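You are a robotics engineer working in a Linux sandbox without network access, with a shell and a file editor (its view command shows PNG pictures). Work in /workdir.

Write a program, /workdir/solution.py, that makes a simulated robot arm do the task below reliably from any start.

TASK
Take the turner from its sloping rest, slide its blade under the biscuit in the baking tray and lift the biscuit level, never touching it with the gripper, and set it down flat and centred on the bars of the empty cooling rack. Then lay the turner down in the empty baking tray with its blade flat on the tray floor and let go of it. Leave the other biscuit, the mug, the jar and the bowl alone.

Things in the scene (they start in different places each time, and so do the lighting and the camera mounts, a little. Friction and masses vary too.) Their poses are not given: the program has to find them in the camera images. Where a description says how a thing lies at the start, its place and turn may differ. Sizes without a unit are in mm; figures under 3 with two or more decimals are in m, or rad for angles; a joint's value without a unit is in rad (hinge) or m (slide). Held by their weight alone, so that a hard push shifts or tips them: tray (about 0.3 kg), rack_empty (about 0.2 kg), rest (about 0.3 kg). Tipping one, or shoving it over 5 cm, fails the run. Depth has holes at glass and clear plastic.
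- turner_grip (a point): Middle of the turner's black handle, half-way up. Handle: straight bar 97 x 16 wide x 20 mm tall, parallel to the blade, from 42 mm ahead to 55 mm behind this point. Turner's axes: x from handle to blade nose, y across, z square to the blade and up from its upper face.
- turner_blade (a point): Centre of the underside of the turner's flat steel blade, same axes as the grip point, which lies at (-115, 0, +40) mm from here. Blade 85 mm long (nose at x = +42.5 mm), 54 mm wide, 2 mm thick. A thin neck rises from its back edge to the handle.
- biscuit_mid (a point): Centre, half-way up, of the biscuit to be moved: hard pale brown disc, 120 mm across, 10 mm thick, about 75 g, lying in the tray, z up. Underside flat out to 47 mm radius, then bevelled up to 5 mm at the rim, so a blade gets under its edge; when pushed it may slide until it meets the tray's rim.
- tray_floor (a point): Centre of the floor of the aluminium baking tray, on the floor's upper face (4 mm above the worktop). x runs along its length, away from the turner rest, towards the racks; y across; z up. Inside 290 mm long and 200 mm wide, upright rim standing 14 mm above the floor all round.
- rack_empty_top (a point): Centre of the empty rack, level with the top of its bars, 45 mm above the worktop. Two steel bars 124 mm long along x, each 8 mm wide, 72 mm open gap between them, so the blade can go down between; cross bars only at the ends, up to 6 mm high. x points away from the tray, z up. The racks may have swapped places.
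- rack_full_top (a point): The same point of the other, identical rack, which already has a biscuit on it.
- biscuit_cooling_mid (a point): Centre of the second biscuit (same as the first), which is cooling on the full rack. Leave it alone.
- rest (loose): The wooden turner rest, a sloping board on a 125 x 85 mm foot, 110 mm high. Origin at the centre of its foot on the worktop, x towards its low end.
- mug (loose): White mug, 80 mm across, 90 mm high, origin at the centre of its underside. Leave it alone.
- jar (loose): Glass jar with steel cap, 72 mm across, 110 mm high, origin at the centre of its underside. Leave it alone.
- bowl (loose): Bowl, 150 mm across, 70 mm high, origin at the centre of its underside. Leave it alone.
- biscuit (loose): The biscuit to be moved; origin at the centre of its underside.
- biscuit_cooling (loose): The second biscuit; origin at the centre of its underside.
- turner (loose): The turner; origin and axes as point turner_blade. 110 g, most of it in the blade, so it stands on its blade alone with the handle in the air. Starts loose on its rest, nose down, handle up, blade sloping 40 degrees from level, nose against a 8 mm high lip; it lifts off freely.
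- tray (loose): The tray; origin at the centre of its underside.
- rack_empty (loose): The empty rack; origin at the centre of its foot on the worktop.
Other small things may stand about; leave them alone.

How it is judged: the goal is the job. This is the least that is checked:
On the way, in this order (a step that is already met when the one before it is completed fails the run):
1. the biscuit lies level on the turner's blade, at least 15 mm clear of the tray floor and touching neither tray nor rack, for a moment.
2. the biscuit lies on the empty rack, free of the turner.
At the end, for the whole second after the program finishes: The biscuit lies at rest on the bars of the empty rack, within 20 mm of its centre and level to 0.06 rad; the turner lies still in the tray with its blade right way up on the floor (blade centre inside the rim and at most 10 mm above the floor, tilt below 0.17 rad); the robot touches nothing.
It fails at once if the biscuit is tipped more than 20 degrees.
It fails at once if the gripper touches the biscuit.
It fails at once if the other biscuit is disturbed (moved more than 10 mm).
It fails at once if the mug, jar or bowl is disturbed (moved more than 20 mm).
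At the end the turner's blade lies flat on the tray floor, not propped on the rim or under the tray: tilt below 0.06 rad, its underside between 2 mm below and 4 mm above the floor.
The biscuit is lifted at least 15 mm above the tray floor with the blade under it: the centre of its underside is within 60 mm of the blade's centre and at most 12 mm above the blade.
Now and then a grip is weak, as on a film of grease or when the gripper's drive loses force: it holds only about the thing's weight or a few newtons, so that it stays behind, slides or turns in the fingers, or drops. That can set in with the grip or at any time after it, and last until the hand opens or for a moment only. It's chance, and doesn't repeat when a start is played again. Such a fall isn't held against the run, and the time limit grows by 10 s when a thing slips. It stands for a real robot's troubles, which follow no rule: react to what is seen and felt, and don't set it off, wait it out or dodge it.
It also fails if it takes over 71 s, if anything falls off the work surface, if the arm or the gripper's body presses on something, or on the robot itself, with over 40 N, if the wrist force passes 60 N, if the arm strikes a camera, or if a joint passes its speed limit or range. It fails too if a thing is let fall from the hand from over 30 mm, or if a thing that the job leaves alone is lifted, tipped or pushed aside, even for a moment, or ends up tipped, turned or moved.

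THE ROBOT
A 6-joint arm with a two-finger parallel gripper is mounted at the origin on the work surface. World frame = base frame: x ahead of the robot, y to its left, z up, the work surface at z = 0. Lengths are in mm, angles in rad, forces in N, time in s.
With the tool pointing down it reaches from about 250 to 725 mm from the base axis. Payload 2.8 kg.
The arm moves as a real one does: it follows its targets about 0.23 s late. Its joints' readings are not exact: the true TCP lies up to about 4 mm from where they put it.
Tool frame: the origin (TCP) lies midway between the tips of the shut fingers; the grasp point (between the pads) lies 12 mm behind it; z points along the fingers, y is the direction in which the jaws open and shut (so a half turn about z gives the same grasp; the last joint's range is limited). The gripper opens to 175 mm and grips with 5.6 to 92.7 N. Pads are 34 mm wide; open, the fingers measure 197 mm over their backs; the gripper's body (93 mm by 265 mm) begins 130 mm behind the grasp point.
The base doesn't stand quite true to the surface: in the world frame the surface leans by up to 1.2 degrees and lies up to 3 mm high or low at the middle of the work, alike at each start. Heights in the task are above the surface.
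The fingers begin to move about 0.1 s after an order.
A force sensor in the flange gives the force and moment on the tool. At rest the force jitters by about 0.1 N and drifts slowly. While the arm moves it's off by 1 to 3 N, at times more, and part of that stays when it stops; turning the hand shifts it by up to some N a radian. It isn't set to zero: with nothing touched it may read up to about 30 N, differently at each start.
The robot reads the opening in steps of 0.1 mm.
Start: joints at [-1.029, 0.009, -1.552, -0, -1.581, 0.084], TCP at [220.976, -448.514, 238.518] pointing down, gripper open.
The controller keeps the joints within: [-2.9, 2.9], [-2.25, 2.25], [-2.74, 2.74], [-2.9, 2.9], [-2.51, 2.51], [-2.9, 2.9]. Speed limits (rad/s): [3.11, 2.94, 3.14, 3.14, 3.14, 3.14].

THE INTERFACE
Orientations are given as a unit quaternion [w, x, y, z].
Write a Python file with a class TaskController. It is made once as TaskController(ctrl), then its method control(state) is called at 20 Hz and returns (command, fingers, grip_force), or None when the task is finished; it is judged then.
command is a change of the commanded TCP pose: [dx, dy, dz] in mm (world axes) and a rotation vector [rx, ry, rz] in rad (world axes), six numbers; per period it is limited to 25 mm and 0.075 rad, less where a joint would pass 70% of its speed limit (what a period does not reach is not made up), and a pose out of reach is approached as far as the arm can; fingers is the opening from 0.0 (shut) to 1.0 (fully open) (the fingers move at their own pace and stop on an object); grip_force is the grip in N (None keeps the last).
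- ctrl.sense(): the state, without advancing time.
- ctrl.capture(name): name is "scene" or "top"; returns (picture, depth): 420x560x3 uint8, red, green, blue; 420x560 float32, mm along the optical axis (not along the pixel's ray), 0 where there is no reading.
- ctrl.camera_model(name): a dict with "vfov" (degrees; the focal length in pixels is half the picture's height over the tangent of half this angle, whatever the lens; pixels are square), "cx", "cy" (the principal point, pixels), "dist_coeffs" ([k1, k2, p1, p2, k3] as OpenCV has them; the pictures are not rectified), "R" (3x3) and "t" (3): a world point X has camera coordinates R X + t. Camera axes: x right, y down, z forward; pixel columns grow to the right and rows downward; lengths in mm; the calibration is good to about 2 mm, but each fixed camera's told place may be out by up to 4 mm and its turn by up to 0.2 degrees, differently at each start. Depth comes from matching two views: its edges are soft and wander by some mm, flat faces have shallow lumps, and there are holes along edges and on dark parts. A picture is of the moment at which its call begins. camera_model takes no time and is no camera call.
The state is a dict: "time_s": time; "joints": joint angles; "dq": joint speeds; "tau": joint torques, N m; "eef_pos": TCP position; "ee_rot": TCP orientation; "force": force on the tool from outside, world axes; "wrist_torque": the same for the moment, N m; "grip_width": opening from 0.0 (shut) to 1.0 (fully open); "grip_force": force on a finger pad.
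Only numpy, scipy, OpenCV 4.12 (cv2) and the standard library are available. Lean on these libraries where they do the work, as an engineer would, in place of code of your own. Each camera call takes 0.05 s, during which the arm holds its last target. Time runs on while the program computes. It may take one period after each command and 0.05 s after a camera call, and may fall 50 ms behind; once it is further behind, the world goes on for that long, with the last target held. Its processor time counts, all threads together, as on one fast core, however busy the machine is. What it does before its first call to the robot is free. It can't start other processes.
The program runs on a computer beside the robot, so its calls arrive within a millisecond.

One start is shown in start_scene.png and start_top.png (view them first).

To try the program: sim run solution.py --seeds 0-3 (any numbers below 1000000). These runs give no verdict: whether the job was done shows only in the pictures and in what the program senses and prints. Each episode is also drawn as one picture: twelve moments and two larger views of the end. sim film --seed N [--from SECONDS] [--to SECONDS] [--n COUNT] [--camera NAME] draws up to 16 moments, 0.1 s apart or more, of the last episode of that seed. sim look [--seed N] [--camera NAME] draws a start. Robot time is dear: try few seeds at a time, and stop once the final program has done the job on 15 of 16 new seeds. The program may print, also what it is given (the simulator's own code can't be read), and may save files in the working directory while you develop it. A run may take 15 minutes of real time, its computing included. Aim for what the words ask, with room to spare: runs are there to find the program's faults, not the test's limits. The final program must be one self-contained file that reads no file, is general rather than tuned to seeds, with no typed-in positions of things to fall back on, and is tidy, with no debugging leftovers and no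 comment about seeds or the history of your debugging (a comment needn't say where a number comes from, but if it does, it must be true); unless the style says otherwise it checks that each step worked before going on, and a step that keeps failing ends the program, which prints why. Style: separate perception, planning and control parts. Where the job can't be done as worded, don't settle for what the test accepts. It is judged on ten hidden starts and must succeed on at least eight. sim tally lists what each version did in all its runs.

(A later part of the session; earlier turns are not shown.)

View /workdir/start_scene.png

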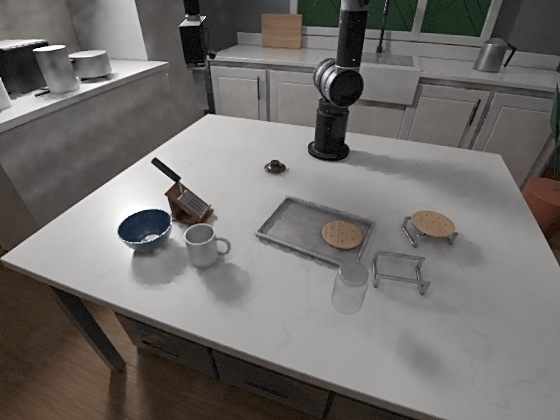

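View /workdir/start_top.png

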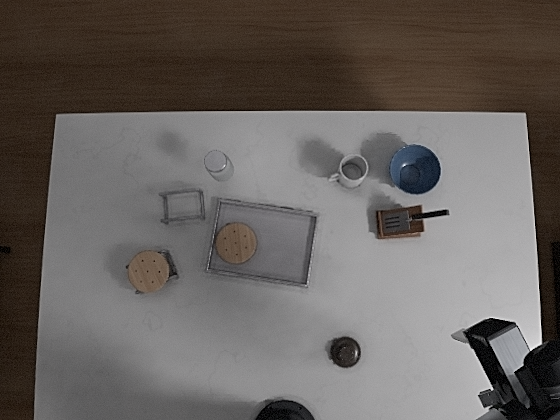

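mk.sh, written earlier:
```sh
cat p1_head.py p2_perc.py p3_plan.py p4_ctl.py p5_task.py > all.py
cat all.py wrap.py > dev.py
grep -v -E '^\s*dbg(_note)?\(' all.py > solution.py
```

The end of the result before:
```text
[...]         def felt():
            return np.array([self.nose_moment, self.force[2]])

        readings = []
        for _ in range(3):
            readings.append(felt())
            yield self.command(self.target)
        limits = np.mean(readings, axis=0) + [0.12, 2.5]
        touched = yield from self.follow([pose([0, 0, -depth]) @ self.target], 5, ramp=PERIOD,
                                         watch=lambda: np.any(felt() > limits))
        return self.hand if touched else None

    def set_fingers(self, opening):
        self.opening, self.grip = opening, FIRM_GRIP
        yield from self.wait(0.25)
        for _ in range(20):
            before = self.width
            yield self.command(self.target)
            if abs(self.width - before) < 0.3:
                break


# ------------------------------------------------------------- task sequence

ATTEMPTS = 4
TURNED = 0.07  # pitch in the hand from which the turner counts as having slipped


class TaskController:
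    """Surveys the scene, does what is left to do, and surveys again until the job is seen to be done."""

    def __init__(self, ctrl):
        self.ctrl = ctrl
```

```bash
cd /workdir && sh mk.sh; sim tally | tail -30; cat solution.py
```

```bash
cd /workdir && sim film --seed 1003 --from 0 --to 12 --n 12 --camera top; ls -t *.png | head -3
```

```text
versions 1-12: 33 runs
version 13, dev.py: 12 runs, on seeds 100-111; peak wrist force 16 N, highest fall 2 mm, largest shift of a thing to be left alone 15 mm
version 14, dev.py: 4 runs, on seeds 110,240,251,267; peak wrist force 8 N, highest fall 0 mm, largest shift of a thing to be left alone 1 mm
version 15, inj_J.py: 1 runs, on seeds 13; peak wrist force 5 N, highest fall 0 mm, largest shift of a thing to be left alone 1 mm
version 16, inj_B.py: 1 runs, on seeds 110; peak wrist force 8 N, highest fall 0 mm, largest shift of a thing to be left alone 0 mm
version 17, inj_H.py: 1 runs, on seeds 12; peak wrist force 22 N, highest fall 28 mm, largest shift of a thing to be left alone 1 mm
version 18, inj_C.py: 1 runs, on seeds 102; peak wrist force 6 N, highest fall 0 mm, largest shift of a thing to be left alone 0 mm
version 19, inj_H.py: 1 runs, on seeds 12; peak wrist force 5 N, highest fall 102 mm, largest shift of a thing to be left alone 1 mm
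version 20, inj_J.py: 1 runs, on seeds 14; peak wrist force 7 N, highest fall 72 mm, largest shift of a thing to be left alone 2 mm
version 21, inj_K.py: 1 runs, on seeds 15; peak wrist force 9 N, highest fall 14 mm, largest shift of a thing to be left alone 0 mm
version 22, solution.py: 16 runs, on seeds 1000-1015; peak wrist force 9 N, highest fall 0 mm, largest shift of a thing to be left alone 4 mm
version 23, idle.py: 1 runs, on seeds 1003; peak wrist force 0 N, highest fall 0 mm, largest shift of a thing to be left alone 0 mm
version 24, dev.py: 3 runs, on seeds 106,240,1003; peak wrist force 13 N, highest fall 0 mm, largest shift of a thing to be left alone 4 mm
The program as it stands hasn't run.
"""Move a biscuit from a baking tray to a cooling rack with a turner.

The file has four parts: perception, planning, control and the task sequence.
Lengths are in mm. Poses are 4x4 matrices in the table frame, which is the base
frame tilted and shifted so that the worktop is the plane z = 0.
"""
import cv2
import numpy as np
from numpy.linalg import inv as inverse
from scipy import ndimage, optimize
from scipy.spatial.transform import Rotation

cv2.setNumThreads(1)

PERIOD = 0.05
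FULL_OPENING = 175.0
PAD_SETBACK = 12.0

BLADE_HALF_LENGTH, BLADE_HALF_WIDTH, BLADE_THICKNESS = 42.5, 27.0, 2.0
HANDLE_CENTRE = np.array([-121.5, 0.0, 40.0])
HANDLE_SIZE = np.array([97.0, 16.0, 20.0])
NOSE = np.array([BLADE_HALF_LENGTH, 0.0, 0.0])
REST_SLOPE, REST_HEIGHT = np.radians(40.0), 110.0

BISCUIT_RADIUS, BISCUIT_THICKNESS, BISCUIT_BEVEL = 60.0, 10.0, 13.0
TRAY_HALF_LENGTH, TRAY_HALF_WIDTH, TRAY_FLOOR, TRAY_RIM = 145.0, 100.0, 4.0, 18.0
RACK_HALF_LENGTH, RACK_BAR_OFFSET, RACK_TOP = 62.0, 40.0, 45.0


class Failure(Exception):
    """The job cannot go on."""


class Setback(Exception):
    """A step did not work; the turner is to be put down and taken anew."""


def pose(position=(0.0, 0.0, 0.0), yaw=0.0, pitch=0.0, roll=0.0):
    """A pose from a position and angles; a positive pitch lowers the x axis."""
    matrix = np.eye(4)
    matrix[:3, :3] = Rotation.from_euler("ZYX", [yaw, pitch, roll]).as_matrix()
    matrix[:3, 3] = position
    return matrix


def apply(matrix, points):
    return np.asarray(points) @ matrix[:3, :3].T + matrix[:3, 3]


def yaw_of(matrix):
    return np.arctan2(-matrix[0, 1], matrix[1, 1])


def pitch_of(matrix):
    return np.arctan2(-matrix[2, 0], matrix[2, 2])


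def grid(xs, ys, zs):
    return np.stack(np.meshgrid(xs, ys, zs), -1).reshape(-1, 3).astype(float)


def turn_between(a, b):
    """The smallest rotation that takes direction a to direction b."""
    return Rotation.align_vectors([b], [a])[0].as_matrix()


# ---------------------------------------------------------------- perception

MAP_ORIGIN = np.array([170.0, -660.0])
MAP_STEP = 3.0
MAP_SHAPE = (250, 440)

HANDLE_CORNERS = np.array([[x, np.cos(angle), np.sin(angle)] for x in (-1, 1)
                           for angle in np.radians(np.arange(0, 360, 30))]) * HANDLE_SIZE / 2
BLADE_FACE = grid(np.linspace(-28, 28, 7), np.linspace(-14, 14, 3), [BLADE_THICKNESS])
BISCUIT_ON_BLADE = np.array([0, 0, BLADE_THICKNESS + BISCUIT_THICKNESS])
BISCUIT_FACE = grid(np.linspace(-28, 28, 5), np.linspace(-28, 28, 5), [0]) + BISCUIT_ON_BLADE


def map_index(points):
    return ((np.asarray(points)[..., :2] - MAP_ORIGIN) / MAP_STEP).T


def on_map(points):
    cells = (points[..., :2] - MAP_ORIGIN) / MAP_STEP
    return np.all((cells >= 0) & (cells <= np.array(MAP_SHAPE) - 1), axis=-1)


def sample(image, pixels):
    """Bilinear samples of an image at (column, row) positions."""
    return ndimage.map_coordinates(image, [pixels[..., 1], pixels[..., 0]], order=1, mode="nearest")


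class Camera:
    """A fixed RGB-D camera; `pose` maps its axes to the frame in use."""

    def __init__(self, ctrl, name):
        self.ctrl, self.name = ctrl, name
        model = ctrl.camera_model(name)
        height, width = 420, 560
        focal = height / 2 / np.tan(np.radians(model["vfov"]) / 2)
        self.matrix = np.array([[focal, 0, model["cx"]], [0, focal, model["cy"]], [0, 0, 1]])
        self.distortion = np.asarray(model["dist_coeffs"], float)
        pixels = np.stack(np.meshgrid(np.arange(width), np.arange(height)), -1).astype(np.float32)
        rays = cv2.undistortPoints(pixels.reshape(-1, 1, 2), self.matrix, self.distortion)
        self.rays = np.dstack([rays.reshape(height, width, 2), np.ones((height, width), np.float32)])
        self.pose = np.eye(4)
        self.pose[:3, :3] = np.transpose(model["R"])
        self.pose[:3, 3] = -self.pose[:3, :3] @ model["t"]
        self.white = np.ones(3, np.float32)

    def look(self, frames=1):
        return View(self, [self.ctrl.capture(self.name) for _ in range(frames)])

    def project(self, points):
        """Pixels and depths of points."""
        local = (points - self.pose[:3, 3]) @ self.pose[:3, :3]
        zero = np.zeros(3)
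        return cv2.projectPoints(local, zero, zero, self.matrix, self.distortion)[0][:, 0], local[:, 2]

    def rectify(self, image, height):
        """The image as it falls on the map's grid at the given height."""
        cell_to_point = np.array([[0, MAP_STEP, MAP_ORIGIN[0]], [MAP_STEP, 0, MAP_ORIGIN[1]],
                                  [0, 0, height], [0, 0, 1]])
        homography = inverse(self.pose)[:3] @ cell_to_point
        maps = cv2.initUndistortRectifyMap(self.matrix, self.distortion, inverse(homography),
                                           np.eye(3), MAP_SHAPE[::-1], cv2.CV_32FC1)
        return cv2.remap(image.astype(np.float32), *maps, cv2.INTER_LINEAR)


class View:
    """The mean of some pictures from one camera."""

    def __init__(self, camera, frames):
        self.camera = camera
        self.picture = sum(picture.astype(np.float32) for picture, _ in frames) / len(frames)
        readings = sum((depth > 0).astype(np.float32) for _, depth in frames)
        self.valid = readings > 0
        self.depth = sum(depth for _, depth in frames) / np.maximum(readings, 1)

    def points(self):
        local = self.camera.rays * self.depth[..., None]
        return cv2.transform(local, self.camera.pose[:3])

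    def steady(self, step):
        """Pixels that have a reading and lie on no depth edge greater than `step`."""
        return self.valid & (cv2.morphologyEx(self.depth, cv2.MORPH_GRADIENT, np.ones((2, 2), np.uint8)) < step)

    def heights(self):
        """Height per pixel, with holes filled from their neighbours."""
        heights = np.where(self.valid, self.points()[..., 2], 0).astype(np.float32)
        weight = cv2.blur(self.valid.astype(np.float32), (3, 3))
        return np.where(self.valid, heights, cv2.blur(heights, (3, 3)) / np.maximum(weight, 0.1))

    def balanced(self):
        """Red, green and blue as shares of the worktop's."""
        return cv2.split(self.picture / self.camera.white)

    def brownness(self):
        red, green, blue = self.balanced()
        return (red - blue) / (red + green + blue + 0.3)

    def blackness(self):
        red, _, blue = self.balanced()
        return -np.sqrt(np.maximum(red, blue) + np.abs(red - blue) + 0.1)

    def depth_errors(self, points):
        """How far behind each point the seen surface is; NaN where nothing is read."""
        pixels, depths = self.camera.project(points)
        columns, rows = np.clip(np.rint(pixels), 0, np.array(self.depth.shape[::-1]) - 1).astype(int).T
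        return np.where(self.valid[rows, columns], self.depth[rows, columns] - depths, np.nan)


def plane_heights(plane, points):
    return points[..., :2] @ plane[:2] + plane[2]


def fit_plane(points):
    """(a, b, c) of the gently sloping plane z = a x + b y + c that most of the points share."""
    design = np.c_[points[:, :2], np.ones(len(points))]
    plane = np.array([0, 0, np.median(points[:, 2])])
    for tolerance in (10, 6, 4, 3.5):
        inliers = np.abs(design @ plane - points[:, 2]) < tolerance
        plane = np.linalg.lstsq(design[inliers], points[inliers, 2], rcond=None)[0]
    return plane


def level_cameras(views):
    """Fit the worktop, move the cameras to the table frame and return that frame's pose."""
    planes = []
    for view in views:
        points = view.points()[::3, ::3]
        near = view.valid[::3, ::3] & on_map(points) & (np.abs(points[..., 2]) < 25)
        points = points[near].astype(float)
        plane = fit_plane(points)
        inliers = np.abs(plane_heights(plane, points) - points[:, 2]) < 3
        view.camera.white = np.median(view.picture[::3, ::3][near][inliers], axis=0)
        normal = np.array([-plane[0], -plane[1], 1.0])
        planes.append((normal / np.linalg.norm(normal), points[inliers].mean(axis=0)))
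    table = np.eye(4)
    table[:3, :3] = turn_between([0, 0, 1], np.mean([normal for normal, _ in planes], axis=0))
    table[2, 3] = np.mean([point @ table[:3, 2] for _, point in planes]) / table[2, 2]
    for view, (normal, point) in zip(views, planes):
        camera = view.camera
        altitude = (camera.pose[:3, 3] - point) @ normal
        camera.pose[:3, :3] = turn_between(normal, table[:3, 2]) @ camera.pose[:3, :3]
        camera.pose = inverse(table) @ camera.pose
        camera.pose[2, 3] = altitude
    return table


def outline_edges(camera, feature, corners, reach, contrast):
    """Search across the outline of a convex body for places where `feature` drops.

    Returns, for each edge found, the weights that mix the corners into the
    outline point, the pixel found and the outward normal; and the share found.
    """
    pixels, _ = camera.project(corners)
    hull = cv2.convexHull(pixels.astype(np.float32), returnPoints=False).ravel()
    weights, normals = [], []
    for a, b in zip(hull, np.roll(hull, -1)):
        side = pixels[b] - pixels[a]
        length = np.linalg.norm(side)
        count = int(round(length / 1.5))
        for step in range(count):
            mix = np.zeros(len(corners))
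            mix[b] = (step + 0.5) / count
            mix[a] = 1 - mix[b]
            weights.append(mix)
            normals.append([side[1] / length, -side[0] / length])
    weights, normals = np.array(weights), np.array(normals)
    offsets = np.arange(-reach, reach + 0.01, 0.25)
    centres = weights @ pixels
    lines = centres[:, None] + offsets[:, None] * normals[:, None]
    drop = sample(feature, lines - 0.8 * normals[:, None]) - sample(feature, lines + 0.8 * normals[:, None])
    best = drop.argmax(axis=1)
    found = (drop.max(axis=1) > contrast) & (best > 0) & (best < len(offsets) - 1)
    edges = centres + offsets[best, None] * normals
    return weights[found], edges[found], normals[found], found.mean()


def fit_outline(features, corners_of, guess, slack, contrast):
    """Fit the parameters of a convex body to its outline in (camera, feature image) pairs.

    `slack` says how far each parameter may well be from the guess.
    Returns the parameters and, per camera, the share of the outline that fits.
    """
    guess = np.array(guess, float)
    params = guess
    for reach in (4.0, 3.0, 2.0):
        edges = [outline_edges(camera, image, corners_of(params), reach, contrast) for camera, image in features]

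        def misfits(trial):
            corners = corners_of(trial)
            return [np.sum((weights @ camera.project(corners)[0] - pixels) * normals, axis=1)
                    for (camera, _), (weights, pixels, normals, _) in zip(features, edges)]

        params = optimize.least_squares(lambda trial: np.concatenate(misfits(trial) + [(trial - guess) / slack]),
                                        params, x_scale=slack, loss="soft_l1", f_scale=0.5, max_nfev=4).x
    shares = [edge[3] * np.sum(np.abs(misfit) < 1.2) / max(len(misfit), 1)
              for edge, misfit in zip(edges, misfits(params))]
    return params, shares


def biscuit_top(centre):
    angles = np.linspace(0, 2 * np.pi, 32, endpoint=False)
    rim = BISCUIT_RADIUS * np.c_[np.cos(angles), np.sin(angles), np.zeros(len(angles))]
    return rim + centre


def refine_biscuit(views, top_centre):
    """Centre of the upper face of a level biscuit of known height, and the share of its rim seen."""
    def corners(xy):
        rim = biscuit_top([*xy, top_centre[2]])
        return np.vstack([rim, rim - [0, 0, BISCUIT_THICKNESS / 2]])

    features = [(view.camera, view.brownness()) for view in views]
    xy, shares = fit_outline(features, corners, top_centre[:2], np.array([30.0, 30.0]), 0.01)
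    return np.array([*xy, top_centre[2]]), max(shares)


def find_biscuit(view, top_height, avoid=None):
    """Centre of the upper face of a biscuit that lies at the given height, or None."""
    likely = (np.abs(view.heights() - top_height) < 7) * np.where(view.brownness() > 0.04, 1.0, 0.75)
    size = 2 * int(BISCUIT_RADIUS / MAP_STEP) + 1
    disc = cv2.getStructuringElement(cv2.MORPH_ELLIPSE, (size, size)).astype(np.float32)
    likely = np.pad(view.camera.rectify(likely, top_height), size // 2)
    cover = cv2.matchTemplate(likely, disc / disc.sum(), cv2.TM_CCORR)
    places = np.moveaxis(np.indices(MAP_SHAPE), 0, -1) * MAP_STEP + MAP_ORIGIN
    if avoid is not None:
        cover[np.linalg.norm(places - avoid[:2], axis=-1) < 1.5 * BISCUIT_RADIUS] = 0
    if cover.max() < 0.55:
        return None
    place = places[np.unravel_index(cover.argmax(), MAP_SHAPE)]
    return refine_biscuit([view], [*place, top_height])[0]


def register_cameras(views, biscuits):
    """Shift the cameras sideways until they agree on where the biscuits are."""
    fits = [[refine_biscuit([view], biscuit) for view in views] for biscuit in biscuits]
    places = [[place for place, _ in fit] for fit in fits if min(share for _, share in fit) > 0.6]
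    if places:
        seen = np.mean(places, axis=0)
        for view, place in zip(views, seen):
            view.camera.pose[:3, 3] += seen.mean(axis=0) - place


def find_ridges(views, height, segments, name):
    """Pose of a thing whose thin top edges, `segments`, stand at `height`.

    The thing looks the same after a half turn; its x axis is given leftwards (+y).
< truncated lines 326-905 >
...self.racked = self.biscuit[2] > RACK_TOP and self.off_centre() < 20
        on_blade = is_well_on_blade(apply(inverse(self.turner), self.biscuit))
        if not (self.racked or self.biscuit_is_in_tray() or on_blade):
            raise Failure("the biscuit lies neither in the tray, nor on the blade, nor centred on the rack")

    def biscuit_is_in_tray(self):
        return self.biscuit[2] < RACK_TOP and in_tray(self.tray, self.biscuit, BISCUIT_RADIUS - 10)

    def off_centre(self):
        return np.linalg.norm(self.biscuit[:2] - self.rack[:2, 3])

    def turner_is_laid_down(self):
        flat = abs(pitch_of(self.turner)) < 0.06 and abs(self.turner[2, 3] - TRAY_FLOOR) < 4
        return flat and in_tray(self.tray, self.turner[:3, 3], BLADE_HALF_WIDTH)

    def holds_turner(self):
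        return self.arm.width > HANDLE_SIZE[1] - 2

    def grip_is_weak(self):
        return self.arm.state["grip_force"] < FIRM_GRIP / 2

    def check_grip(self):
        if self.grip_is_weak():
            raise Setback("the grip is weak")

    def has_slipped(self):
        """Whether the turner has left the fingers or is seen to have sunk, with its load."""
        self.last_glance = self.arm.state["time_s"]
        face = BLADE_FACE if self.load is None else BISCUIT_FACE + self.load
        return not self.holds_turner() or sinkage(self.scene.look(), self.arm.hand @ self.hold, face) > 11

    def glance(self):
        """`has_slipped` for use on the move, where each picture costs a period."""
        due = self.arm.state["time_s"] - self.last_glance > 0.17
        return self.has_slipped() if due else not self.holds_turner()

    def measure_hold(self):
        """Measure how the bare turner lies in the hand. Returns whether it has turned, or None if it is not seen."""
        hand, view = self.arm.hand, self.scene.look(3)
        blade = find_swing(view, hand @ NOMINAL_HOLD, GRASP_POINT, BLADE_FACE)
        if blade is None:
            return None
        seen = inverse(hand) @ refine_blade(view, blade)
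        swing = np.arctan2(-seen[2, 3], seen[0, 3]) - np.arctan2(GRASP_POINT[2], -GRASP_POINT[0])
        pitch = (swing + pitch_of(seen)) / 2
        if abs(pitch) > TURNED:
            self.hold = pose(seen[:3, 3], pitch=pitch)
            return True
        self.hold, self.side_error = pose(seen[:3, 3]), seen[1, 3]
        return False

    def measure_load(self, unmoved=False):
        """Measure the biscuit's place on the blade, and correct the hold by the biscuit's slope and height.

        A biscuit taken to be `unmoved` on the blade shows instead where the blade under it is.
        Returns how far the blade is below where it was thought to be.
        """
        hand, view = self.arm.hand, self.scene.look(3)
        expected = hand @ self.hold
        turner = expected
        if sinkage(view, expected, BISCUIT_FACE + self.load) > 7:
            turner = find_swing(view, expected, GRASP_POINT, BISCUIT_FACE + self.load)
        found = None if turner is None else find_carried_biscuit(view, turner @ pose(self.load + BISCUIT_ON_BLADE))
        if found is None or abs(found[1]) > 0.2:
            self.load = None
            raise Setback("the biscuit is not on the blade")
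        centre, slope = apply(inverse(turner), found[0]), found[1]
        shift = centre * [1, 1, 0] - self.load
        if unmoved and turner is expected and np.linalg.norm(shift) < 20:
            turner, centre = turner @ pose(shift), centre - shift
        self.load = centre * [1, 1, 0]
        if abs(slope) > 0.045 or abs(centre[2] - BISCUIT_ON_BLADE[2]) > 4:
            turner = turner @ pose(centre, pitch=slope) @ pose(-self.load - BISCUIT_ON_BLADE)
        self.hold = inverse(hand) @ turner
        return apply(expected, self.load)[2] - apply(turner, self.load)[2]

    # Moving the turner

    def nose_at(self, frame, x, y, z, pitch=0.0):
        """The hand's pose for the nose at a place in the given frame."""
        return frame @ pose([x, y, z], pitch=pitch) @ pose(-NOSE) @ inverse(self.hold)

    def nose_in(self, frame):
        return apply(inverse(frame) @ self.arm.hand @ self.hold, NOSE)

    def carry_to(self, goal):
        """Carry the turner, level, to the hand pose `goal`. Stops, and returns True, if it slips."""
        body = [BLADE_UNDERSIDE, HANDLE_UNDERSIDE] + ([] if self.load is None else [biscuit_top(self.load)])
        level = pose(self.arm.target[:3, 3], yaw_of(self.arm.target), pitch_of(goal))
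        route = [level] + self.obstacles.route(level, goal, apply(self.hold, np.vstack(body)))
        return (yield from self.arm.go(route, 180, turn_rate=0.7, ramp=0.45, watch=self.glance))

    def take_turner(self):
        """Grasp the handle; unless the blade is under the biscuit, lift the turner off and check that it comes."""
        arm = self.arm
        self.hold, self.load = pose([0, self.side_error, 0]) @ NOMINAL_HOLD, None
        grasp = self.turner @ inverse(self.hold)
        route = self.with_turner.route(arm.target, grasp @ pose([0, 0, 70]), FINGERTIPS)
        yield from arm.follow(route + [grasp @ pose([0, 0, 45])], 280, turn_rate=0.8)
        yield from arm.go([grasp], 90)
        self.put_down = lambda: self.press_down([grasp])
        yield from arm.set_fingers(0.0)
        self.gripping = True
        self.check_grip()
        if not blade_is_under(self.turner, self.biscuit):
            back = max(0.0, overlap(self.turner, self.biscuit) + 8)
            yield from arm.go([grasp @ pose([-back, 0, 0]), grasp @ pose([-back - 3, 0, 25])], 70)
            self.check_grip()
            if self.has_slipped():
                raise Setback("the turner stays behind")

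    def scoop(self):
        """Slide the blade under the biscuit, which comes to rest against the far rim."""
        lane = self.lane
        if blade_is_under(self.turner, self.biscuit):
            self.hold = self.hold @ pose([0, 0, -self.nose_in(lane.frame)[2]])
        else:
            yield from self.touch_floor()
        self.put_down = self.lower_to_floor
        yield from self.slide(max(self.nose_in(lane.frame)[0], lane.halfway))
        at_rim = lane.frame @ pose([lane.rim, 0, 0] + BISCUIT_ON_BLADE)
        found = find_carried_biscuit(self.scene.look(3), at_rim)
        shove = 0.0 if found is None else apply(inverse(at_rim), found[0])[0]
        if shove > 15:
            yield from self.slide(lane.halfway - 20)
            raise Setback("the blade pushes the biscuit and does not go under it")
        shove = max(0.0, shove - 3)
        yield from self.slide(lane.end + shove)
        self.check_grip()
        self.biscuit = apply(at_rim, [shove, 0, 0])

    def touch_floor(self):
        """Bring the nose down at the lane's start, and correct the hold by the height at which it touches."""
        arm, lane = self.arm, self.lane
        self.put_down = self.put_back_or_in_tray
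        slipped = yield from self.carry_to(self.nose_at(lane.frame, lane.start, 0, LOOK_HEIGHT, lane.pitch))
        if slipped or self.measure_hold() is not False:
            raise Setback("the turner has slipped in the fingers")
        self.check_grip()
        self.put_down = self.lower_to_floor
        yield from arm.go([self.nose_at(lane.frame, lane.start, 0, 6, lane.pitch)], 70)
        touch = yield from arm.touch_down(14)
        if touch is None:
            raise Setback("the floor is not felt through the turner")
        self.hold = self.hold @ pose([0, 0, TRAY_FLOOR - apply(touch @ self.hold, NOSE)[2]])

    def slide(self, x):
        """Move the nose along the lane, just off the floor."""
        arm, lane = self.arm, self.lane
        here, there = (self.nose_at(lane.frame, along, 0, SKIM_HEIGHT, lane.pitch_at(along))
                       for along in (self.nose_in(lane.frame)[0], x))
        yield from arm.follow([here], 30, turn_rate=0.15, ramp=PERIOD)
        free = arm.force

        def check():
            self.check_grip()
            if np.linalg.norm((arm.force - free)[:2]) > 10:
                raise Setback("the blade jams")

        yield from arm.go([there], 40, ramp=0.25, height_point=apply(self.hold, NOSE), watch=check)

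    def lift_biscuit(self):
        """Back the biscuit off the rim, lift it, and check that it lies well on the blade."""
        turner = self.arm.hand @ self.hold
        self.load = apply(inverse(turner), self.biscuit) * [1, 1, 0]
        nose = pose(apply(turner, NOSE), yaw_of(turner))
        lift = self.biscuit[2] - BISCUIT_THICKNESS + 22 - nose[2, 3]
        yield from self.arm.go([self.nose_at(nose, -4, 0, 2, pitch_of(turner)), self.nose_at(nose, -8, 0, lift)],
                               40, ramp=0.25)
        self.check_grip()
        if self.measure_load() > 11:
            raise Setback("the turner has turned under the biscuit")
        if not is_well_on_blade(self.load):
            raise Setback("the biscuit is not well on the blade")

    def over_rack(self, aside, z):
        """The hand's pose that centres the biscuit, with a shift across that leaves the blade room between the bars."""
        x, y, _ = NOSE - self.load
        return self.nose_at(self.rack, x, aside + np.clip(y / 4, -3, 3), z)

    def carry_to_rack(self, aside):
        """Carry the biscuit to just above the rack, levelling the blade again if it turns on the way."""
        for _ in range(4):
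            slipped = yield from self.carry_to(self.over_rack(aside, RACK_TOP + CLEARANCE))
            sunk = self.measure_load(unmoved=not slipped)
            if not is_well_on_blade(self.load):
                raise Setback("the biscuit has slid on the blade")
            if not slipped and abs(sunk) < 4 and abs(pitch_of(self.arm.hand @ self.hold)) < 0.045:
                return
            self.check_grip()
            if abs(pitch_of(self.hold)) > 0.7:
                break
        raise Setback("the turner keeps turning under the biscuit")

    def set_biscuit_down(self):
        """Lower the blade between the bars, trying a little to either side if it lands on one."""
        arm = self.arm
        self.put_down = lambda: self.lay_turner_down() if self.load is None else self.lay_flat_here()
        for aside in (0, 7, -7):
            yield from self.carry_to_rack(aside)
            free = arm.nose_moment
            way_down = [self.over_rack(aside, z) for z in (RACK_TOP + 10, UNDER_BARS)]
            blocked = yield from arm.go(way_down, 25, ramp=0.25, watch=lambda: arm.nose_moment - free > 0.4)
            if not blocked:
                self.load, self.racked = None, True
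                self.biscuit = apply(self.rack, [0, 0, RACK_TOP + BISCUIT_THICKNESS])
                self.obstacles.set_height(biscuit_top(self.biscuit))
                return
            yield from arm.go([self.over_rack(aside, RACK_TOP + CLEARANCE)], 40)
            self.measure_load()
        raise Failure("the blade does not go down between the bars")

    def leave_rack(self):
        """Draw the blade out from under the racked biscuit, if that is where it is."""
        self.put_down = self.lay_turner_down
        if overlap(self.arm.hand @ self.hold, self.biscuit) > 0:
            x, y, _ = self.nose_in(self.rack)
            clear = min(apply(inverse(self.rack), self.biscuit)[0] - BISCUIT_RADIUS, -RACK_HALF_LENGTH) - 12
            way_out = [self.nose_at(self.rack, along, y, z, pitch)
                       for along, z, pitch in exit_path(x, clear, far_end=self.rack_turn > 0)]
            yield from self.arm.go(way_out[:2], 80)
            yield from self.arm.follow(way_out[2:], 110, turn_rate=0.4, ramp=0.25)

    def lay_turner_down(self):
        """Lay the bare turner flat in the tray, however it lies in the hand; at the lane's start if work is left."""
        arm = self.arm
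        if self.racked:
            spot, lean = self.tray @ pose([PARKED_NOSE, 0, TRAY_FLOOR]), 0.0
        else:
            spot, lean = self.lane.frame @ pose([self.lane.start, 0, 0]), self.lane.pitch - SCOOP_PITCH
        hanging = abs(pitch_of(self.hold)) > 0.2 or self.has_slipped()
        if not hanging:
            hanging = yield from self.carry_to(self.nose_at(spot, 0, 0, LOOK_HEIGHT, lean))
            hanging = hanging or self.measure_hold() is None
        if hanging and self.holds_turner():
            above = spot @ pose([-40, 0, 30 + HANGING_DEPTH])
            yield from arm.go(self.obstacles.route(arm.target, above, HANGING_TURNER), 150, ramp=0.5,
                              watch=lambda: not self.holds_turner())
            if self.measure_hold() is None and self.holds_turner():
                raise Failure("the turner is in the hand but not to be seen")
        if not self.holds_turner():
            return
        pitch = pitch_of(self.hold)
        yield from arm.go([self.nose_at(spot, 0, 0, z, pitch + lean) for z in (25, 5)], 80)
        if abs(pitch) > TURNED:
            yield from self.press_down(laying_arc(arm.hand, self.hold, TRAY_FLOOR - 1))
        else:
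            yield from arm.touch_down(12)

    def put_back_or_in_tray(self):
        """Put the bare turner back where it was taken if that is near and the grip too weak for the way to the tray."""
        grasp = self.turner @ inverse(self.hold)
        if self.grip_is_weak() and np.linalg.norm((self.arm.hand - grasp)[:3, 3]) < 40:
            return self.press_down([grasp])
        return self.lay_turner_down()

    def lay_flat_here(self):
        """Lay the turned turner flat, with its load, on whatever its nose has sunk to."""
        support = max(0.0, self.nose_in(np.eye(4))[2] - 15)
        yield from self.press_down(laying_arc(self.arm.hand, self.hold, support))

    def lower_to_floor(self):
        """Lower the hand to where the blade lies flat on the tray's floor."""
        hand = self.arm.hand
        yield from self.press_down([pose([*hand[:2, 3], TRAY_FLOOR + GRASP_POINT[2]], yaw_of(hand))])

    def press_down(self, goals):
        """Move the turner on to a support, loosening the grip to let it turn if it resists."""
        arm = self.arm
        free_force, free_moment = arm.force, arm.nose_moment

        def must_stop():
            push = np.linalg.norm(arm.force - free_force)
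            if push > 5 or arm.nose_moment - free_moment > 0.35:
                arm.grip = LOOSE_GRIP
            return push > 25 or not self.holds_turner()

        stopped = yield from arm.follow(goals[:1], 25, ramp=0.15, watch=must_stop)
        if not stopped:
            yield from arm.follow(goals, 70, watch=must_stop)
        yield from arm.settle()

    def let_go(self):
        """Open the fingers, back them out and go home."""
        arm, self.gripping = self.arm, False
        yield from arm.set_fingers(OPENING)
        out = arm.target @ pose([0, 0, 70])
        yield from arm.follow([out], 150)
        yield from arm.go(self.obstacles.route(out, self.home, FINGERTIPS), 300, turn_rate=0.8)
```

```text
picture: /workdir/pics/part_36_1003.png
h.png
f.png
scene_all.png
```

View /workdir/pics/part_36_1003.png

```bash
cd /workdir && sed -n 325,620p solution.py
```

```bash
cd /workdir && sed -n 620,906p solution.py
```

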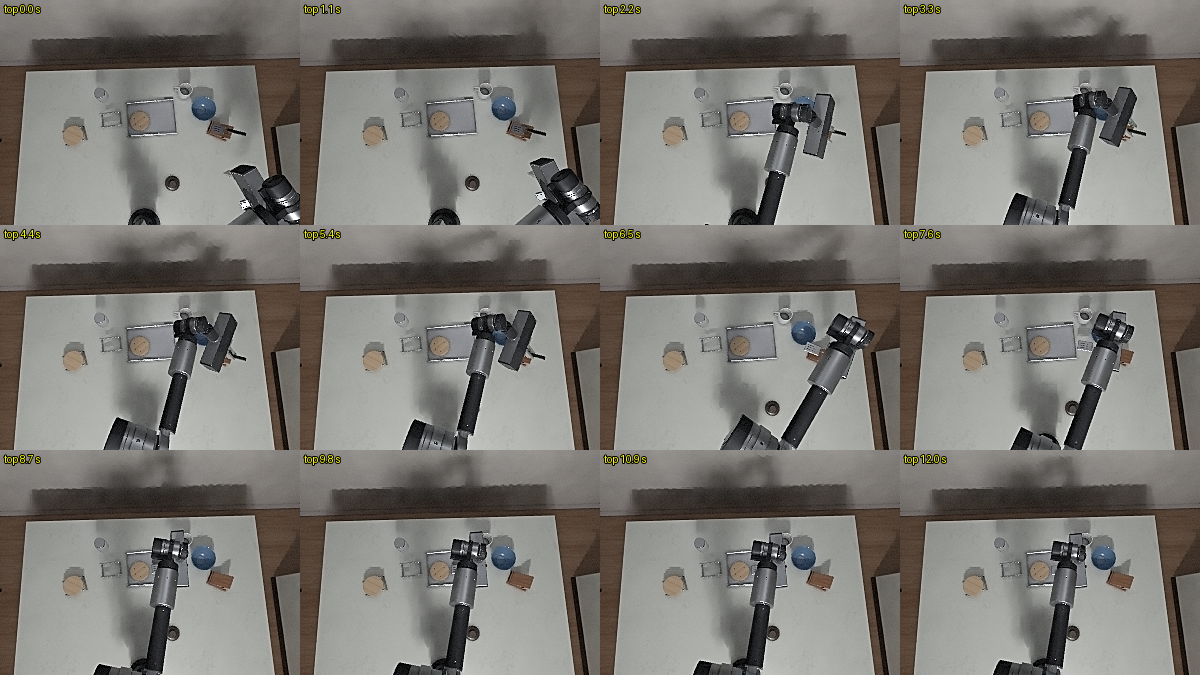

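```text
    for yaw in np.pi / 2 + np.radians(np.arange(-48, 49, 3)):
        kernel = np.zeros((2 * radius + 1,) * 2, np.float32)
        cells = np.rint(apply(pose(yaw=yaw), model)[:, :2] / step).astype(int) + radius
        np.add.at(kernel, tuple(cells.T), 1 / len(model))
        scores = cv2.matchTemplate(coarse, kernel, cv2.TM_CCORR)
        cell = np.unravel_index(scores.argmax(), scores.shape)
        trials.append((scores.max(), *(MAP_ORIGIN + step * np.array(cell)), yaw))

    def cost(trial):
        points = apply(pose([*trial[:2], 0], trial[2]), model)
        return -ndimage.map_coordinates(ridges, map_index(points), order=1).mean()

    guess = np.array(max(trials)[1:])
    simplex = guess + np.vstack([np.zeros(3), np.diag([2.0, 2.0, 0.02])])
    fit = optimize.minimize(cost, guess, method="Nelder-Mead", options={"initial_simplex": simplex, "xatol": 0.02})
    if -fit.fun < 0.1:
        raise Failure(f"the {name} is not to be seen")
    return pose([*fit.x[:2], 0], fit.x[2])


def find_tray(views):
    x, y = TRAY_HALF_LENGTH + 2, TRAY_HALF_WIDTH + 2
    corners = [(x, y), (-x, y), (-x, -y), (x, -y)]
    return find_ridges(views, TRAY_RIM, list(zip(corners, corners[1:] + corners[:1])), "tray")


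def in_tray(tray, point, margin):
    x, y, _ = apply(inverse(tray), point)
    return abs(x) < TRAY_HALF_LENGTH - margin and abs(y) < TRAY_HALF_WIDTH - margin


def find_empty_rack(views):
    bars = [((-RACK_HALF_LENGTH, y), (RACK_HALF_LENGTH, y)) for y in (-RACK_BAR_OFFSET, RACK_BAR_OFFSET)]
    return find_ridges(views, RACK_TOP, bars, "empty rack")


def height_map(view, ceiling):
    """The greatest height below `ceiling` over each cell of the map.

    Soft depth edges make thin rims, such as the bowl's, read too low, so tall ridges are raised.
    """
    points = view.points()[view.steady(60)]
    points = points[on_map(points) & (points[:, 2] < ceiling)]
    heights = np.zeros(MAP_SHAPE, np.float32)
    np.maximum.at(heights, tuple(np.rint(map_index(points)).astype(int)), points[:, 2])
    heights = ndimage.grey_closing(heights, 3)
    prominence = ndimage.white_tophat(heights, 9)
    return heights + np.where(heights > 32, np.minimum(1.5 * prominence, 24), 0)


def handle_corners(params):
    """Corners of the handle, whose long edges are rounded, for (centre, yaw, pitch)."""
    return apply(pose(params[:3], *params[3:]), HANDLE_CORNERS)


def handle_candidates(views, lowest):
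    """Centres and axes of the black, handle-sized clusters of points above the worktop."""
    clouds = []
    for view in views:
        points = view.points()
        bars = cv2.morphologyEx(view.blackness(), cv2.MORPH_OPEN, np.ones((3, 3), np.uint8))
        bars = cv2.morphologyEx(bars, cv2.MORPH_TOPHAT, np.ones((11, 11), np.uint8))
        points = points[view.steady(20) & (bars > 0.14) & (view.blackness() > -0.85)]
        clouds.append(points[on_map(points) & (points[:, 2] > lowest) & (points[:, 2] < 280)])
    points = np.vstack(clouds).astype(float)
    if not len(points):
        return
    cells = ((points - points.min(axis=0)) / 12).astype(int)
    filled = np.zeros(cells.max(axis=0) + 1, bool)
    filled[tuple(cells.T)] = True
    labels = ndimage.label(filled, np.ones((3, 3, 3)))[0][tuple(cells.T)]
    for label in np.flatnonzero(np.bincount(labels) >= 20):
        cluster = points[labels == label]
        for _ in range(2):
            centre = cluster.mean(axis=0)
            axes = np.linalg.svd(cluster - centre, full_matrices=False)[2]
            local = (cluster - centre) @ axes.T
            aside = np.linalg.norm(local[:, 1:], axis=1)
            cluster = cluster[aside <= np.percentile(aside, 85)]
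        low, high = np.percentile(local[:, 0], [1, 99])
        if 50 < high - low < 125 and np.median(aside) < 12:
            yield centre + axes[0] * (low + high) / 2 - [0, 0, 5], axes[0]


def sinkage(view, turner, face):
    """How far below the points `face` of the turner the seen surface lies; 0 if they are hidden."""
    points = apply(turner, face)
    sight = view.camera.pose[:3, 3] - points.mean(axis=0)
    gaps = view.depth_errors(points) * abs(sight @ turner[:3, 2] / (sight @ view.camera.pose[:3, 2]))
    gaps = gaps[gaps > -20]
    return np.median(gaps) if len(gaps) >= 6 else 0.0


def settled_turner(views, tray, centre, yaw, pitch):
    """The turner's pose from its handle's, made exact if it lies on its rest or flat."""
    if centre[2] > REST_HEIGHT and abs(pitch - REST_SLOPE) < 0.17:
        turner = pose(centre, yaw, REST_SLOPE) @ pose(-HANDLE_CENTRE)
        gap = np.mean([sinkage(view, turner, BLADE_FACE) for view in views])
        return turner @ pose([0, 0, -np.clip(gap, -6, 6)])
    turner = pose(centre, yaw, pitch) @ pose(-HANDLE_CENTRE)
    support = TRAY_FLOOR if in_tray(tray, turner[:3, 3], 0) else 0.0
    flat = pose([*centre[:2], support + HANDLE_CENTRE[2]], yaw) @ pose(-HANDLE_CENTRE)
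    blade_is_down = abs(sinkage(views[0], flat, BLADE_FACE)) < 3.5
    if abs(centre[2] - HANDLE_CENTRE[2] - support) < 7 and abs(pitch) < (0.15 if blade_is_down else 0.07):
        return flat
    return turner


def find_turner(views, tray, heading):
    """Pose of the loose, upright turner. If it lies flat, its nose is taken to be towards `heading`."""
    features = [(view.camera, view.blackness()) for view in views]
    for lowest, least_share in ((REST_HEIGHT + 5, 0.55), (25, 0.72)):
        fits = []
        for centre, axis in handle_candidates(views, lowest):
            if (-axis[2] if abs(axis[2]) > 0.35 else axis @ heading) < 0:
                axis = -axis
            params = [*centre, np.arctan2(axis[1], axis[0]), -np.arcsin(axis[2])]
            for _ in range(2):
                params, shares = fit_outline(features, handle_corners, params, np.array([15, 15, 15, 0.3, 0.3]), 0.08)
            turner = settled_turner(views, tray, params[:3], *params[3:])
            if np.mean(shares) > least_share and min(apply(turner, [NOSE, -NOSE])[:, 2]) > -10:
                fits.append((np.mean(shares), turner))
        if fits:
            return max(fits, key=lambda fit: fit[0])[1]
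    raise Failure("the turner is not to be seen standing upright")


def extent(points):
    """Middle and spread in x and y of the bulk of the points."""
    low, high = np.percentile(points[:, :2], [12, 88], axis=0)
    return (low + high) / 2, high - low


def find_swing(view, turner, pivot, face):
    """The pose `turner`, turned about `pivot` until its points `face` lie on the seen surface; or None."""
    trials = [turner @ pose(pivot, pitch=pitch) @ pose(-pivot) for pitch in np.arange(-0.5, 1.6, 0.025)]
    errors = view.depth_errors(np.vstack([apply(trial, face) for trial in trials]))
    support = np.nan_to_num(np.exp(-(errors / 10) ** 2)).reshape(len(trials), -1).mean(axis=1)
    return trials[support.argmax()] if support.max() > 0.3 else None


def refine_blade(view, blade):
    """Pose of the bare blade in the air, from a close guess."""
    points = apply(inverse(blade), view.points()[view.valid])
    points = points[np.all(np.abs(points - [5, 0, BLADE_THICKNESS]) < [58, 42, 12], axis=1)]
    plane = fit_plane(points)
    middle, _ = extent(points[np.abs(plane_heights(plane, points) - points[:, 2]) < 4])
    return blade @ pose([*middle, plane_heights(plane, middle) - BLADE_THICKNESS], pitch=-np.arctan(plane[0]))


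def find_carried_biscuit(view, expected):
    """Centre of the upper face of the biscuit near the pose `expected`, and its pitch from that pose; or None.

    Shape decides, since glare can wash out the biscuit's colour; colour only refines the place.
    """
    points = apply(inverse(expected), view.points()[view.steady(20)])
    radii = np.linalg.norm(points[:, :2], axis=1)
    near = (radii < BISCUIT_RADIUS + 20) & (np.abs(points[:, 2]) < 30)
    core = points[near & (radii < 0.7 * BISCUIT_RADIUS)]
    if len(core) < 80:
        return None
    points = points[near]
    face = points[np.abs(plane_heights(fit_plane(core), points) - points[:, 2]) < 4]
    middle, spread = extent(face)
    if np.any(np.abs(spread / BISCUIT_RADIUS - 1.3) > 0.35):
        return None
    plane = fit_plane(face[np.linalg.norm(face[:, :2] - middle, axis=1) < BISCUIT_RADIUS - 8])
    guess = apply(expected, [*middle, plane_heights(plane, middle)])
    centre, share = refine_biscuit([view], guess)
    return (centre if share > 0.45 else guess), -np.arctan(plane[0])


def find_loose_biscuit(views, turner, other):
    """Centre of the upper face of the biscuit to be moved: on a rack, lying low, or sloping on the turner."""
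    for support in (TRAY_FLOOR, RACK_TOP):
        biscuit = find_biscuit(views[0], support + BISCUIT_THICKNESS, avoid=other)
        if biscuit is not None:
            return refine_biscuit(views, biscuit)[0]
    found = find_carried_biscuit(views[0], turner @ pose(NOSE / 2 + BISCUIT_ON_BLADE))
    if found is None:
        raise Failure("the biscuit is not to be seen lying flat")
    return found[0]


# ------------------------------------------------------------------ planning
# The hand frame has its origin between the pads and the axes of a well-held turner.

GRASP_POINT = np.array([-97.0, 0.0, 40.0])  # forward on the handle, where the load's moment is small
NOMINAL_HOLD = pose(-GRASP_POINT)
SCOOP_PITCH = 0.04  # nose down, so that the nose and not the heel meets the floor
SCOOP_GAP = 12.0  # between the nose and the biscuit at touch-down
NOSE_LEAD = 22.0  # of the nose beyond the biscuit's centre; the neck allows little more
MOST_ASIDE = 18.0  # of the biscuit from the blade's middle
BISCUIT_AT_RIM = TRAY_HALF_LENGTH - BISCUIT_RADIUS
SKIM_HEIGHT = 0.6
LOOK_HEIGHT = 42.0  # of the nose above the floor, for the camera to tell the blade from the tray
PARKED_NOSE = 60.0
UNDER_BARS = RACK_TOP - 14.0
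CLEARANCE = 16.0

FINGERTIPS = grid([-17, 17], [-35, 0, 35], [-PAD_SETBACK])
BLADE_SIDES = [-BLADE_HALF_WIDTH, 0, BLADE_HALF_WIDTH]
BLADE_UNDERSIDE = grid(np.linspace(-BLADE_HALF_LENGTH, BLADE_HALF_LENGTH, 4), BLADE_SIDES, [0])
HANDLE_UNDERSIDE = grid(np.linspace(-172, -72, 9), [-18, -6, 6, 18], [28])
RACK_OUTLINE = grid([-70, 70], [-52, 52], [RACK_TOP])
HANGING_DEPTH = np.linalg.norm(NOSE - GRASP_POINT) + 5
HANGING_TURNER = grid(np.linspace(-40, 60, 5), BLADE_SIDES, [-HANGING_DEPTH])


def coordinates(matrix):
    """Position, yaw, pitch and roll. Yaw runs from 0 to 2 pi, which the last joint covers without winding up."""
    yaw, pitch, roll = Rotation.from_matrix(matrix[:3, :3]).as_euler("ZYX")
    return np.r_[matrix[:3, 3], yaw % (2 * np.pi), pitch, roll]


def from_coordinates(values):
    return pose(values[:3], *values[3:])


def timed_path(poses, speed, turn_rate, ramp):
    """Coordinates along straight lines through the poses, one row a period, with the corners eased."""
    keys = np.array([coordinates(matrix) for matrix in poses])
    legs = np.diff(keys, axis=0)
    durations = np.maximum(np.linalg.norm(legs[:, :3], axis=1) / speed, np.linalg.norm(legs[:, 3:], axis=1) / turn_rate)
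    key_times = np.r_[0, np.cumsum(durations + 1e-6)]
    window = max(1, round(ramp / PERIOD))
    times = np.arange(1 - window, key_times[-1] / PERIOD + window) * PERIOD
    return np.transpose([np.convolve(np.interp(times, key_times, column), np.ones(window) / window, "valid")
                         for column in keys.T])


class Obstacles:
    """A height map of the worktop, for planning routes over what stands on it."""

    def __init__(self, heights):
        self.heights = heights

    @staticmethod
    def footprint(points):
        cells = np.rint(map_index(points).T[:, ::-1]).astype(np.int32)
        return cv2.fillConvexPoly(np.zeros(MAP_SHAPE, np.uint8), cv2.convexHull(cells), 1) > 0

    def without_handle(self, turner):
        """The map as it will be once the turner is off its rest."""
        cells = self.footprint(apply(turner, grid([-190, -60], [-25, 25], [40])))
        return Obstacles(np.where(cells, np.minimum(self.heights, REST_HEIGHT), self.heights))

    def grown(self, margin):
        return Obstacles(ndimage.maximum_filter(self.heights, 2 * int(margin / MAP_STEP) + 1))

    def set_height(self, outline):
        """Make the area within the points `outline` as high as they are."""
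        self.heights[self.footprint(outline)] = outline[0, 2]

    def gap(self, points):
        """The least height of the points above what lies under them."""
        return np.min(points[:, 2] - ndimage.map_coordinates(self.heights, map_index(points), order=0))

    def route(self, start, goal, body):
        """Hand poses from start to goal, raised where need be to keep the points `body` clear."""
        travel = np.linalg.norm(apply(goal, body) - apply(start, body), axis=1).max()
        line = np.linspace(coordinates(start), coordinates(goal), 2 + int(travel / 12))
        grown = self.grown(CLEARANCE)
        for values in line:
            values[2] += max(0, CLEARANCE - grown.gap(apply(from_coordinates(values), body)))
        z = line[:, 2]
        line[:, 2] = np.minimum(np.maximum.accumulate(z), np.maximum.accumulate(z[::-1])[::-1])
        return [from_coordinates(values) for values in line] + [goal]


def entry_turn(obstacles, rack):
    """0 or pi: the turn of the rack's frame that leaves room to draw the turner out along its -x axis."""
    blade = grid(np.arange(-168, -73, 3), np.arange(-36, 37, 3), [UNDER_BARS])
    handle = grid(np.arange(-300, -89, 3), np.arange(-30, 31, 3), [UNDER_BARS + GRASP_POINT[2] - PAD_SETBACK - 4])
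    for turn in (0.0, np.pi):
        if obstacles.gap(apply(rack @ pose(yaw=turn), np.vstack([blade, handle]))) > 3:
            return turn
    raise Failure("there is no room for the turner at either end of the rack")


def exit_path(start, clear, far_end):
    """Places (x, z, pitch) of the nose, in the rack's frame, on its way out from x = start past x = clear.

    At the end far from the robot the turner comes out nose down, which keeps the wrist within reach.
    """
    if far_end:
        above = RACK_TOP + BISCUIT_THICKNESS + 25
        return [(start, UNDER_BARS, 0), (clear, 16, 0.2), (clear, above, 0.2), (start, above, 0)]
    return [(start, UNDER_BARS, 0), (clear, UNDER_BARS, 0), (clear, RACK_TOP + CLEARANCE, 0)]


class Lane:
    """A straight run for the nose over the tray's floor. The biscuit starts on the origin of `frame`."""

    start = -BISCUIT_RADIUS - SCOOP_GAP
```

```text

    def __init__(self, tray, centre, turn, pitch=SCOOP_PITCH):
        self.frame = pose([*centre[:2], TRAY_FLOOR], yaw_of(tray) + turn)
        self.pitch = pitch  # at touch-down
        self.rim = (BISCUIT_AT_RIM - apply(inverse(tray), centre)[0]) / np.cos(turn)  # where the biscuit stops
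        self.halfway = self.rim - BISCUIT_RADIUS + 25
        self.end = self.rim + NOSE_LEAD

    def pitch_at(self, x):
        return np.interp(x, [self.start, self.end], [self.pitch, SCOOP_PITCH])

    def turner_at(self, x):
        return self.frame @ pose([x, 0, 0], pitch=self.pitch_at(x)) @ pose(-NOSE)


def choose_lane(obstacles, tray, biscuit):
    """The squarest, flattest lane on which the blade fits in the tray and the handle clears what stands behind."""
    options = [(turn, pitch) for turn in (0, 0.07, -0.07, 0.14, -0.14, 0.21, -0.21)
               for pitch in SCOOP_PITCH + np.arange(0, 0.4, 0.03)]
    options.sort(key=lambda option: 1.5 * abs(option[0]) + option[1])
    for margin in (15, 6):
        grown = obstacles.grown(margin)
        for turn, pitch in options:
            lane = Lane(tray, biscuit, turn, pitch)
            fits = all(in_tray(tray, point, 6) for point in apply(lane.turner_at(lane.start), BLADE_UNDERSIDE))
            handles = (apply(lane.turner_at(x), HANDLE_UNDERSIDE) for x in np.linspace(lane.start, lane.end, 12))
            if fits and all(grown.gap(handle) > 4 for handle in handles):
                return lane
    raise Failure("there is no room for the turner behind the biscuit")


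def laying_arc(hand, hold, support):
    """Hand poses that turn a nose-down turner flat about its nose, which lies at the height `support`."""
    turner = hand @ hold
    nose = apply(turner, NOSE)
    reach = apply(inverse(pose(nose, yaw_of(hand))), hand[:3, 3])
    spot = [*nose[:2], support]
    return [pose(apply(pose(spot, yaw_of(hand), back), reach), yaw_of(hand), pitch_of(hand))
            for back in np.linspace(0, -pitch_of(turner), 10)]


def is_well_on_blade(load):
    """Whether a biscuit whose centre is at `load`, in the turner's frame, can be carried."""
    return 0 < load[0] < BLADE_HALF_LENGTH - 6 and abs(load[1]) < MOST_ASIDE


def overlap(turner, biscuit):
    """How far the blade would have to be drawn back to be out from under the biscuit; negative if it is out."""
    x, y, _ = apply(inverse(turner), biscuit)
    aside = max(abs(y) - BLADE_HALF_WIDTH, 0)
    if aside > BISCUIT_RADIUS:
        return -np.inf
    return BLADE_HALF_LENGTH + np.sqrt(BISCUIT_RADIUS ** 2 - aside ** 2) - abs(x)


def blade_is_under(turner, biscuit):
    """Whether the blade reaches beyond the biscuit's bevel."""
    return overlap(turner, biscuit) > BISCUIT_BEVEL


# ------------------------------------------------------------------- control
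# Motions are generators that yield one command a period.

HAND_TO_TCP = pose([0, 0, -PAD_SETBACK], pitch=np.pi)
FIRM_GRIP, LOOSE_GRIP = 90.0, 8.0
OPENING = 50.0


class Arm:
    """Moves the hand in the table frame and reads the robot's senses."""

    def __init__(self, state, table):
        self.state, self.table = state, table
        self.target = self.hand
        self.opening, self.grip = OPENING, FIRM_GRIP

    @property
    def hand(self):
        tcp = pose(self.state["eef_pos"])
        tcp[:3, :3] = Rotation.from_quat(np.roll(self.state["ee_rot"], -1)).as_matrix()
        return inverse(self.table) @ tcp @ inverse(HAND_TO_TCP)

    @property
    def width(self):
        return self.state["grip_width"] * FULL_OPENING

    @property
    def force(self):
        return np.asarray(self.state["force"])

    @property
    def nose_moment(self):
        """Moment about the jaws' axis in N m; it grows when the nose is pushed up."""
        return -self.state["wrist_torque"] @ (self.table @ self.target)[:3, 1]

    def command(self, target):
        before, after = (self.table @ matrix @ HAND_TO_TCP for matrix in (self.target, target))
        self.target = target
        turn = Rotation.from_matrix(after[:3, :3] @ before[:3, :3].T).as_rotvec()
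        return np.r_[after[:3, 3] - before[:3, 3], turn], self.opening / FULL_OPENING, self.grip

    def wait(self, seconds):
        for _ in range(round(seconds / PERIOD)):
            yield self.command(self.target)

    def settle(self):
        """Wait for the arm to catch up, and reckon the next move from where it is."""
        yield from self.wait(0.35)
        for _ in range(15):
            before = self.hand
            yield self.command(self.target)
            if np.linalg.norm((self.hand - before)[:3, 3]) < 0.12:
                break
        self.target = self.hand

    def follow(self, goals, speed, turn_rate=0.6, ramp=0.35, watch=None, height_point=None):
        """Move through the goals. Stops, and returns True, as soon as `watch()` is true.

        For a `height_point`, in the hand's frame, feedback takes out the height error that joint friction leaves.
        """
        path = timed_path([self.target, *goals], speed, turn_rate, ramp)
        index, clock, trim = 0, self.state["time_s"], 0.0
        while index < len(path) - 1:
            if watch and watch():
                return True
            late = self.state["time_s"] - clock > 1.5 * PERIOD
            index, clock = min(index + 1 + late, len(path) - 1), self.state["time_s"]
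            wanted = from_coordinates(path[index])
            if height_point is not None:
                trim += 0.12 * (apply(wanted, height_point)[2] - apply(self.hand, height_point)[2])
            yield self.command(pose([0, 0, trim]) @ wanted)
        return False

    def go(self, goals, speed, **options):
        """Move through the goals and come to rest on the last."""
        for _ in range(2):
            stopped = yield from self.follow(goals, speed, **options)
            yield from self.settle()
            miss = np.linalg.norm((self.hand - goals[-1])[:3, 3])
            if stopped or miss < 3:
                return stopped
            goals = goals[-1:]
        if miss > 8:
            raise Failure(f"the arm stops {miss:.0f} mm short of its goal")
        return False

    def touch_down(self, depth):
        """Lower the hand slowly until the nose touches. Returns the hand's pose then, or None."""
        def felt():
            return np.array([self.nose_moment, self.force[2]])

        readings = []
        for _ in range(3):
            readings.append(felt())
            yield self.command(self.target)
        limits = np.mean(readings, axis=0) + [0.12, 2.5]
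        touched = yield from self.follow([pose([0, 0, -depth]) @ self.target], 5, ramp=PERIOD,
                                         watch=lambda: np.any(felt() > limits))
        return self.hand if touched else None

    def set_fingers(self, opening):
        self.opening, self.grip = opening, FIRM_GRIP
        yield from self.wait(0.25)
        for _ in range(20):
            before = self.width
            yield self.command(self.target)
            if abs(self.width - before) < 0.3:
                break


# ------------------------------------------------------------- task sequence

ATTEMPTS = 4
TURNED = 0.07  # pitch in the hand from which the turner counts as having slipped


class TaskController:
    """Surveys the scene, does what is left to do, and surveys again until the job is seen to be done."""

    def __init__(self, ctrl):
        self.ctrl = ctrl
        self.top, self.scene = Camera(ctrl, "top"), Camera(ctrl, "scene")
        self.arm = self.home = None
        self.obstacles = self.with_turner = None  # height maps without and with the loose turner
        self.tray = self.rack = self.turner = None
        self.lane = self.rack_turn = None
        self.biscuit = self.other_biscuit = None  # centres of their upper faces
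        self.racked = False
        self.gripping = False  # whether losing the turner interrupts the present step
        self.hold = NOMINAL_HOLD  # the turner's pose in the hand
        self.side_error = 0.0  # how far the cameras see the held blade beside where the joints put it
        self.load = None  # the carried biscuit's place on the blade
        self.put_down = None  # the way to put the turner down should the present step go wrong
        self.last_glance = 0.0
        self.steps = self.run()

    def control(self, state):
        if self.arm:
            self.arm.state = state
        try:
            if self.gripping and not self.holds_turner():
                return self.steps.throw(Setback("the turner is not between the fingers"))
            return next(self.steps, None)
        except Failure as failure:
            print(f"Giving up: {failure}.")
            return None

    def run(self):
        views = self.calibrate()
        self.survey(views, heading=self.home[:3, 0])
        for _ in range(ATTEMPTS):
            try:
                yield from self.take_turner()
                if not self.racked:
                    if self.biscuit_is_in_tray():
                        yield from self.scoop()
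                    yield from self.lift_biscuit()
                    yield from self.set_biscuit_down()
                yield from self.leave_rack()
                yield from self.lay_turner_down()
            except Setback as setback:
                print(f"Setback at {self.arm.state['time_s']:.1f} s: {setback}.")
                self.gripping = False
                yield from self.arm.settle()
                if self.holds_turner():
                    yield from self.put_down()
            heading = self.arm.hand[:3, 0]
            yield from self.let_go()
            self.survey([self.top.look(3), self.scene.look(3)], heading)
            if self.racked and self.turner_is_laid_down():
                print(f"Done: the biscuit lies {self.off_centre():.0f} mm from the rack's centre, "
                      "and the turner flat in the tray.")
                return
        raise Failure(f"the job is not done after {ATTEMPTS} attempts")

    # Looking and checking

    def calibrate(self):
        """Set up the table frame and the cameras from the first views, and return those."""
        views = [self.top.look(3), self.scene.look(3)]
        self.arm = Arm(self.ctrl.sense(), level_cameras(views))
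        self.home = self.arm.hand
        biscuits = [find_biscuit(views[0], support + BISCUIT_THICKNESS) for support in (TRAY_FLOOR, RACK_TOP)]
        if any(biscuit is None for biscuit in biscuits):
            raise Failure("the two biscuits are not to be seen")
        register_cameras(views, biscuits)
        self.other_biscuit = biscuits[1]
        return views

    def survey(self, views, heading):
        """Find everything, with the arm at home and out of the cameras' way, and plan what depends on it."""
        self.tray = find_tray(views)
        self.turner = find_turner(views, self.tray, heading)
        self.biscuit = find_loose_biscuit(views, self.turner, self.other_biscuit)
        self.with_turner = Obstacles(height_map(views[0], self.home[2, 3] - 35))
        if self.obstacles is None:
            self.obstacles = self.with_turner.without_handle(self.turner)
            rack = find_empty_rack(views)
            self.obstacles.set_height(apply(rack, RACK_OUTLINE))
            self.rack_turn = entry_turn(self.obstacles, rack)
        if self.biscuit_is_in_tray():
            self.rack = find_empty_rack(views) @ pose(yaw=self.rack_turn)
            if blade_is_under(self.turner, self.biscuit):
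                x, y, _ = apply(inverse(self.turner), self.biscuit)
                if abs(y) > MOST_ASIDE:
                    raise Failure("the blade lies askew under the biscuit")
                self.lane = Lane(self.tray, apply(self.turner, [x, 0, 0]), yaw_of(self.turner) - yaw_of(self.tray))
            else:
                self.lane = choose_lane(self.obstacles, self.tray, self.biscuit)
        elif self.rack is None:
            raise Failure("there is no biscuit in the tray")
        self.racked = self.biscuit[2] > RACK_TOP and self.off_centre() < 20
        on_blade = is_well_on_blade(apply(inverse(self.turner), self.biscuit))
        if not (self.racked or self.biscuit_is_in_tray() or on_blade):
            raise Failure("the biscuit lies neither in the tray, nor on the blade, nor centred on the rack")

    def biscuit_is_in_tray(self):
        return self.biscuit[2] < RACK_TOP and in_tray(self.tray, self.biscuit, BISCUIT_RADIUS - 10)

    def off_centre(self):
        return np.linalg.norm(self.biscuit[:2] - self.rack[:2, 3])

    def turner_is_laid_down(self):
        flat = abs(pitch_of(self.turner)) < 0.06 and abs(self.turner[2, 3] - TRAY_FLOOR) < 4
        return flat and in_tray(self.tray, self.turner[:3, 3], BLADE_HALF_WIDTH)

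    def holds_turner(self):
```

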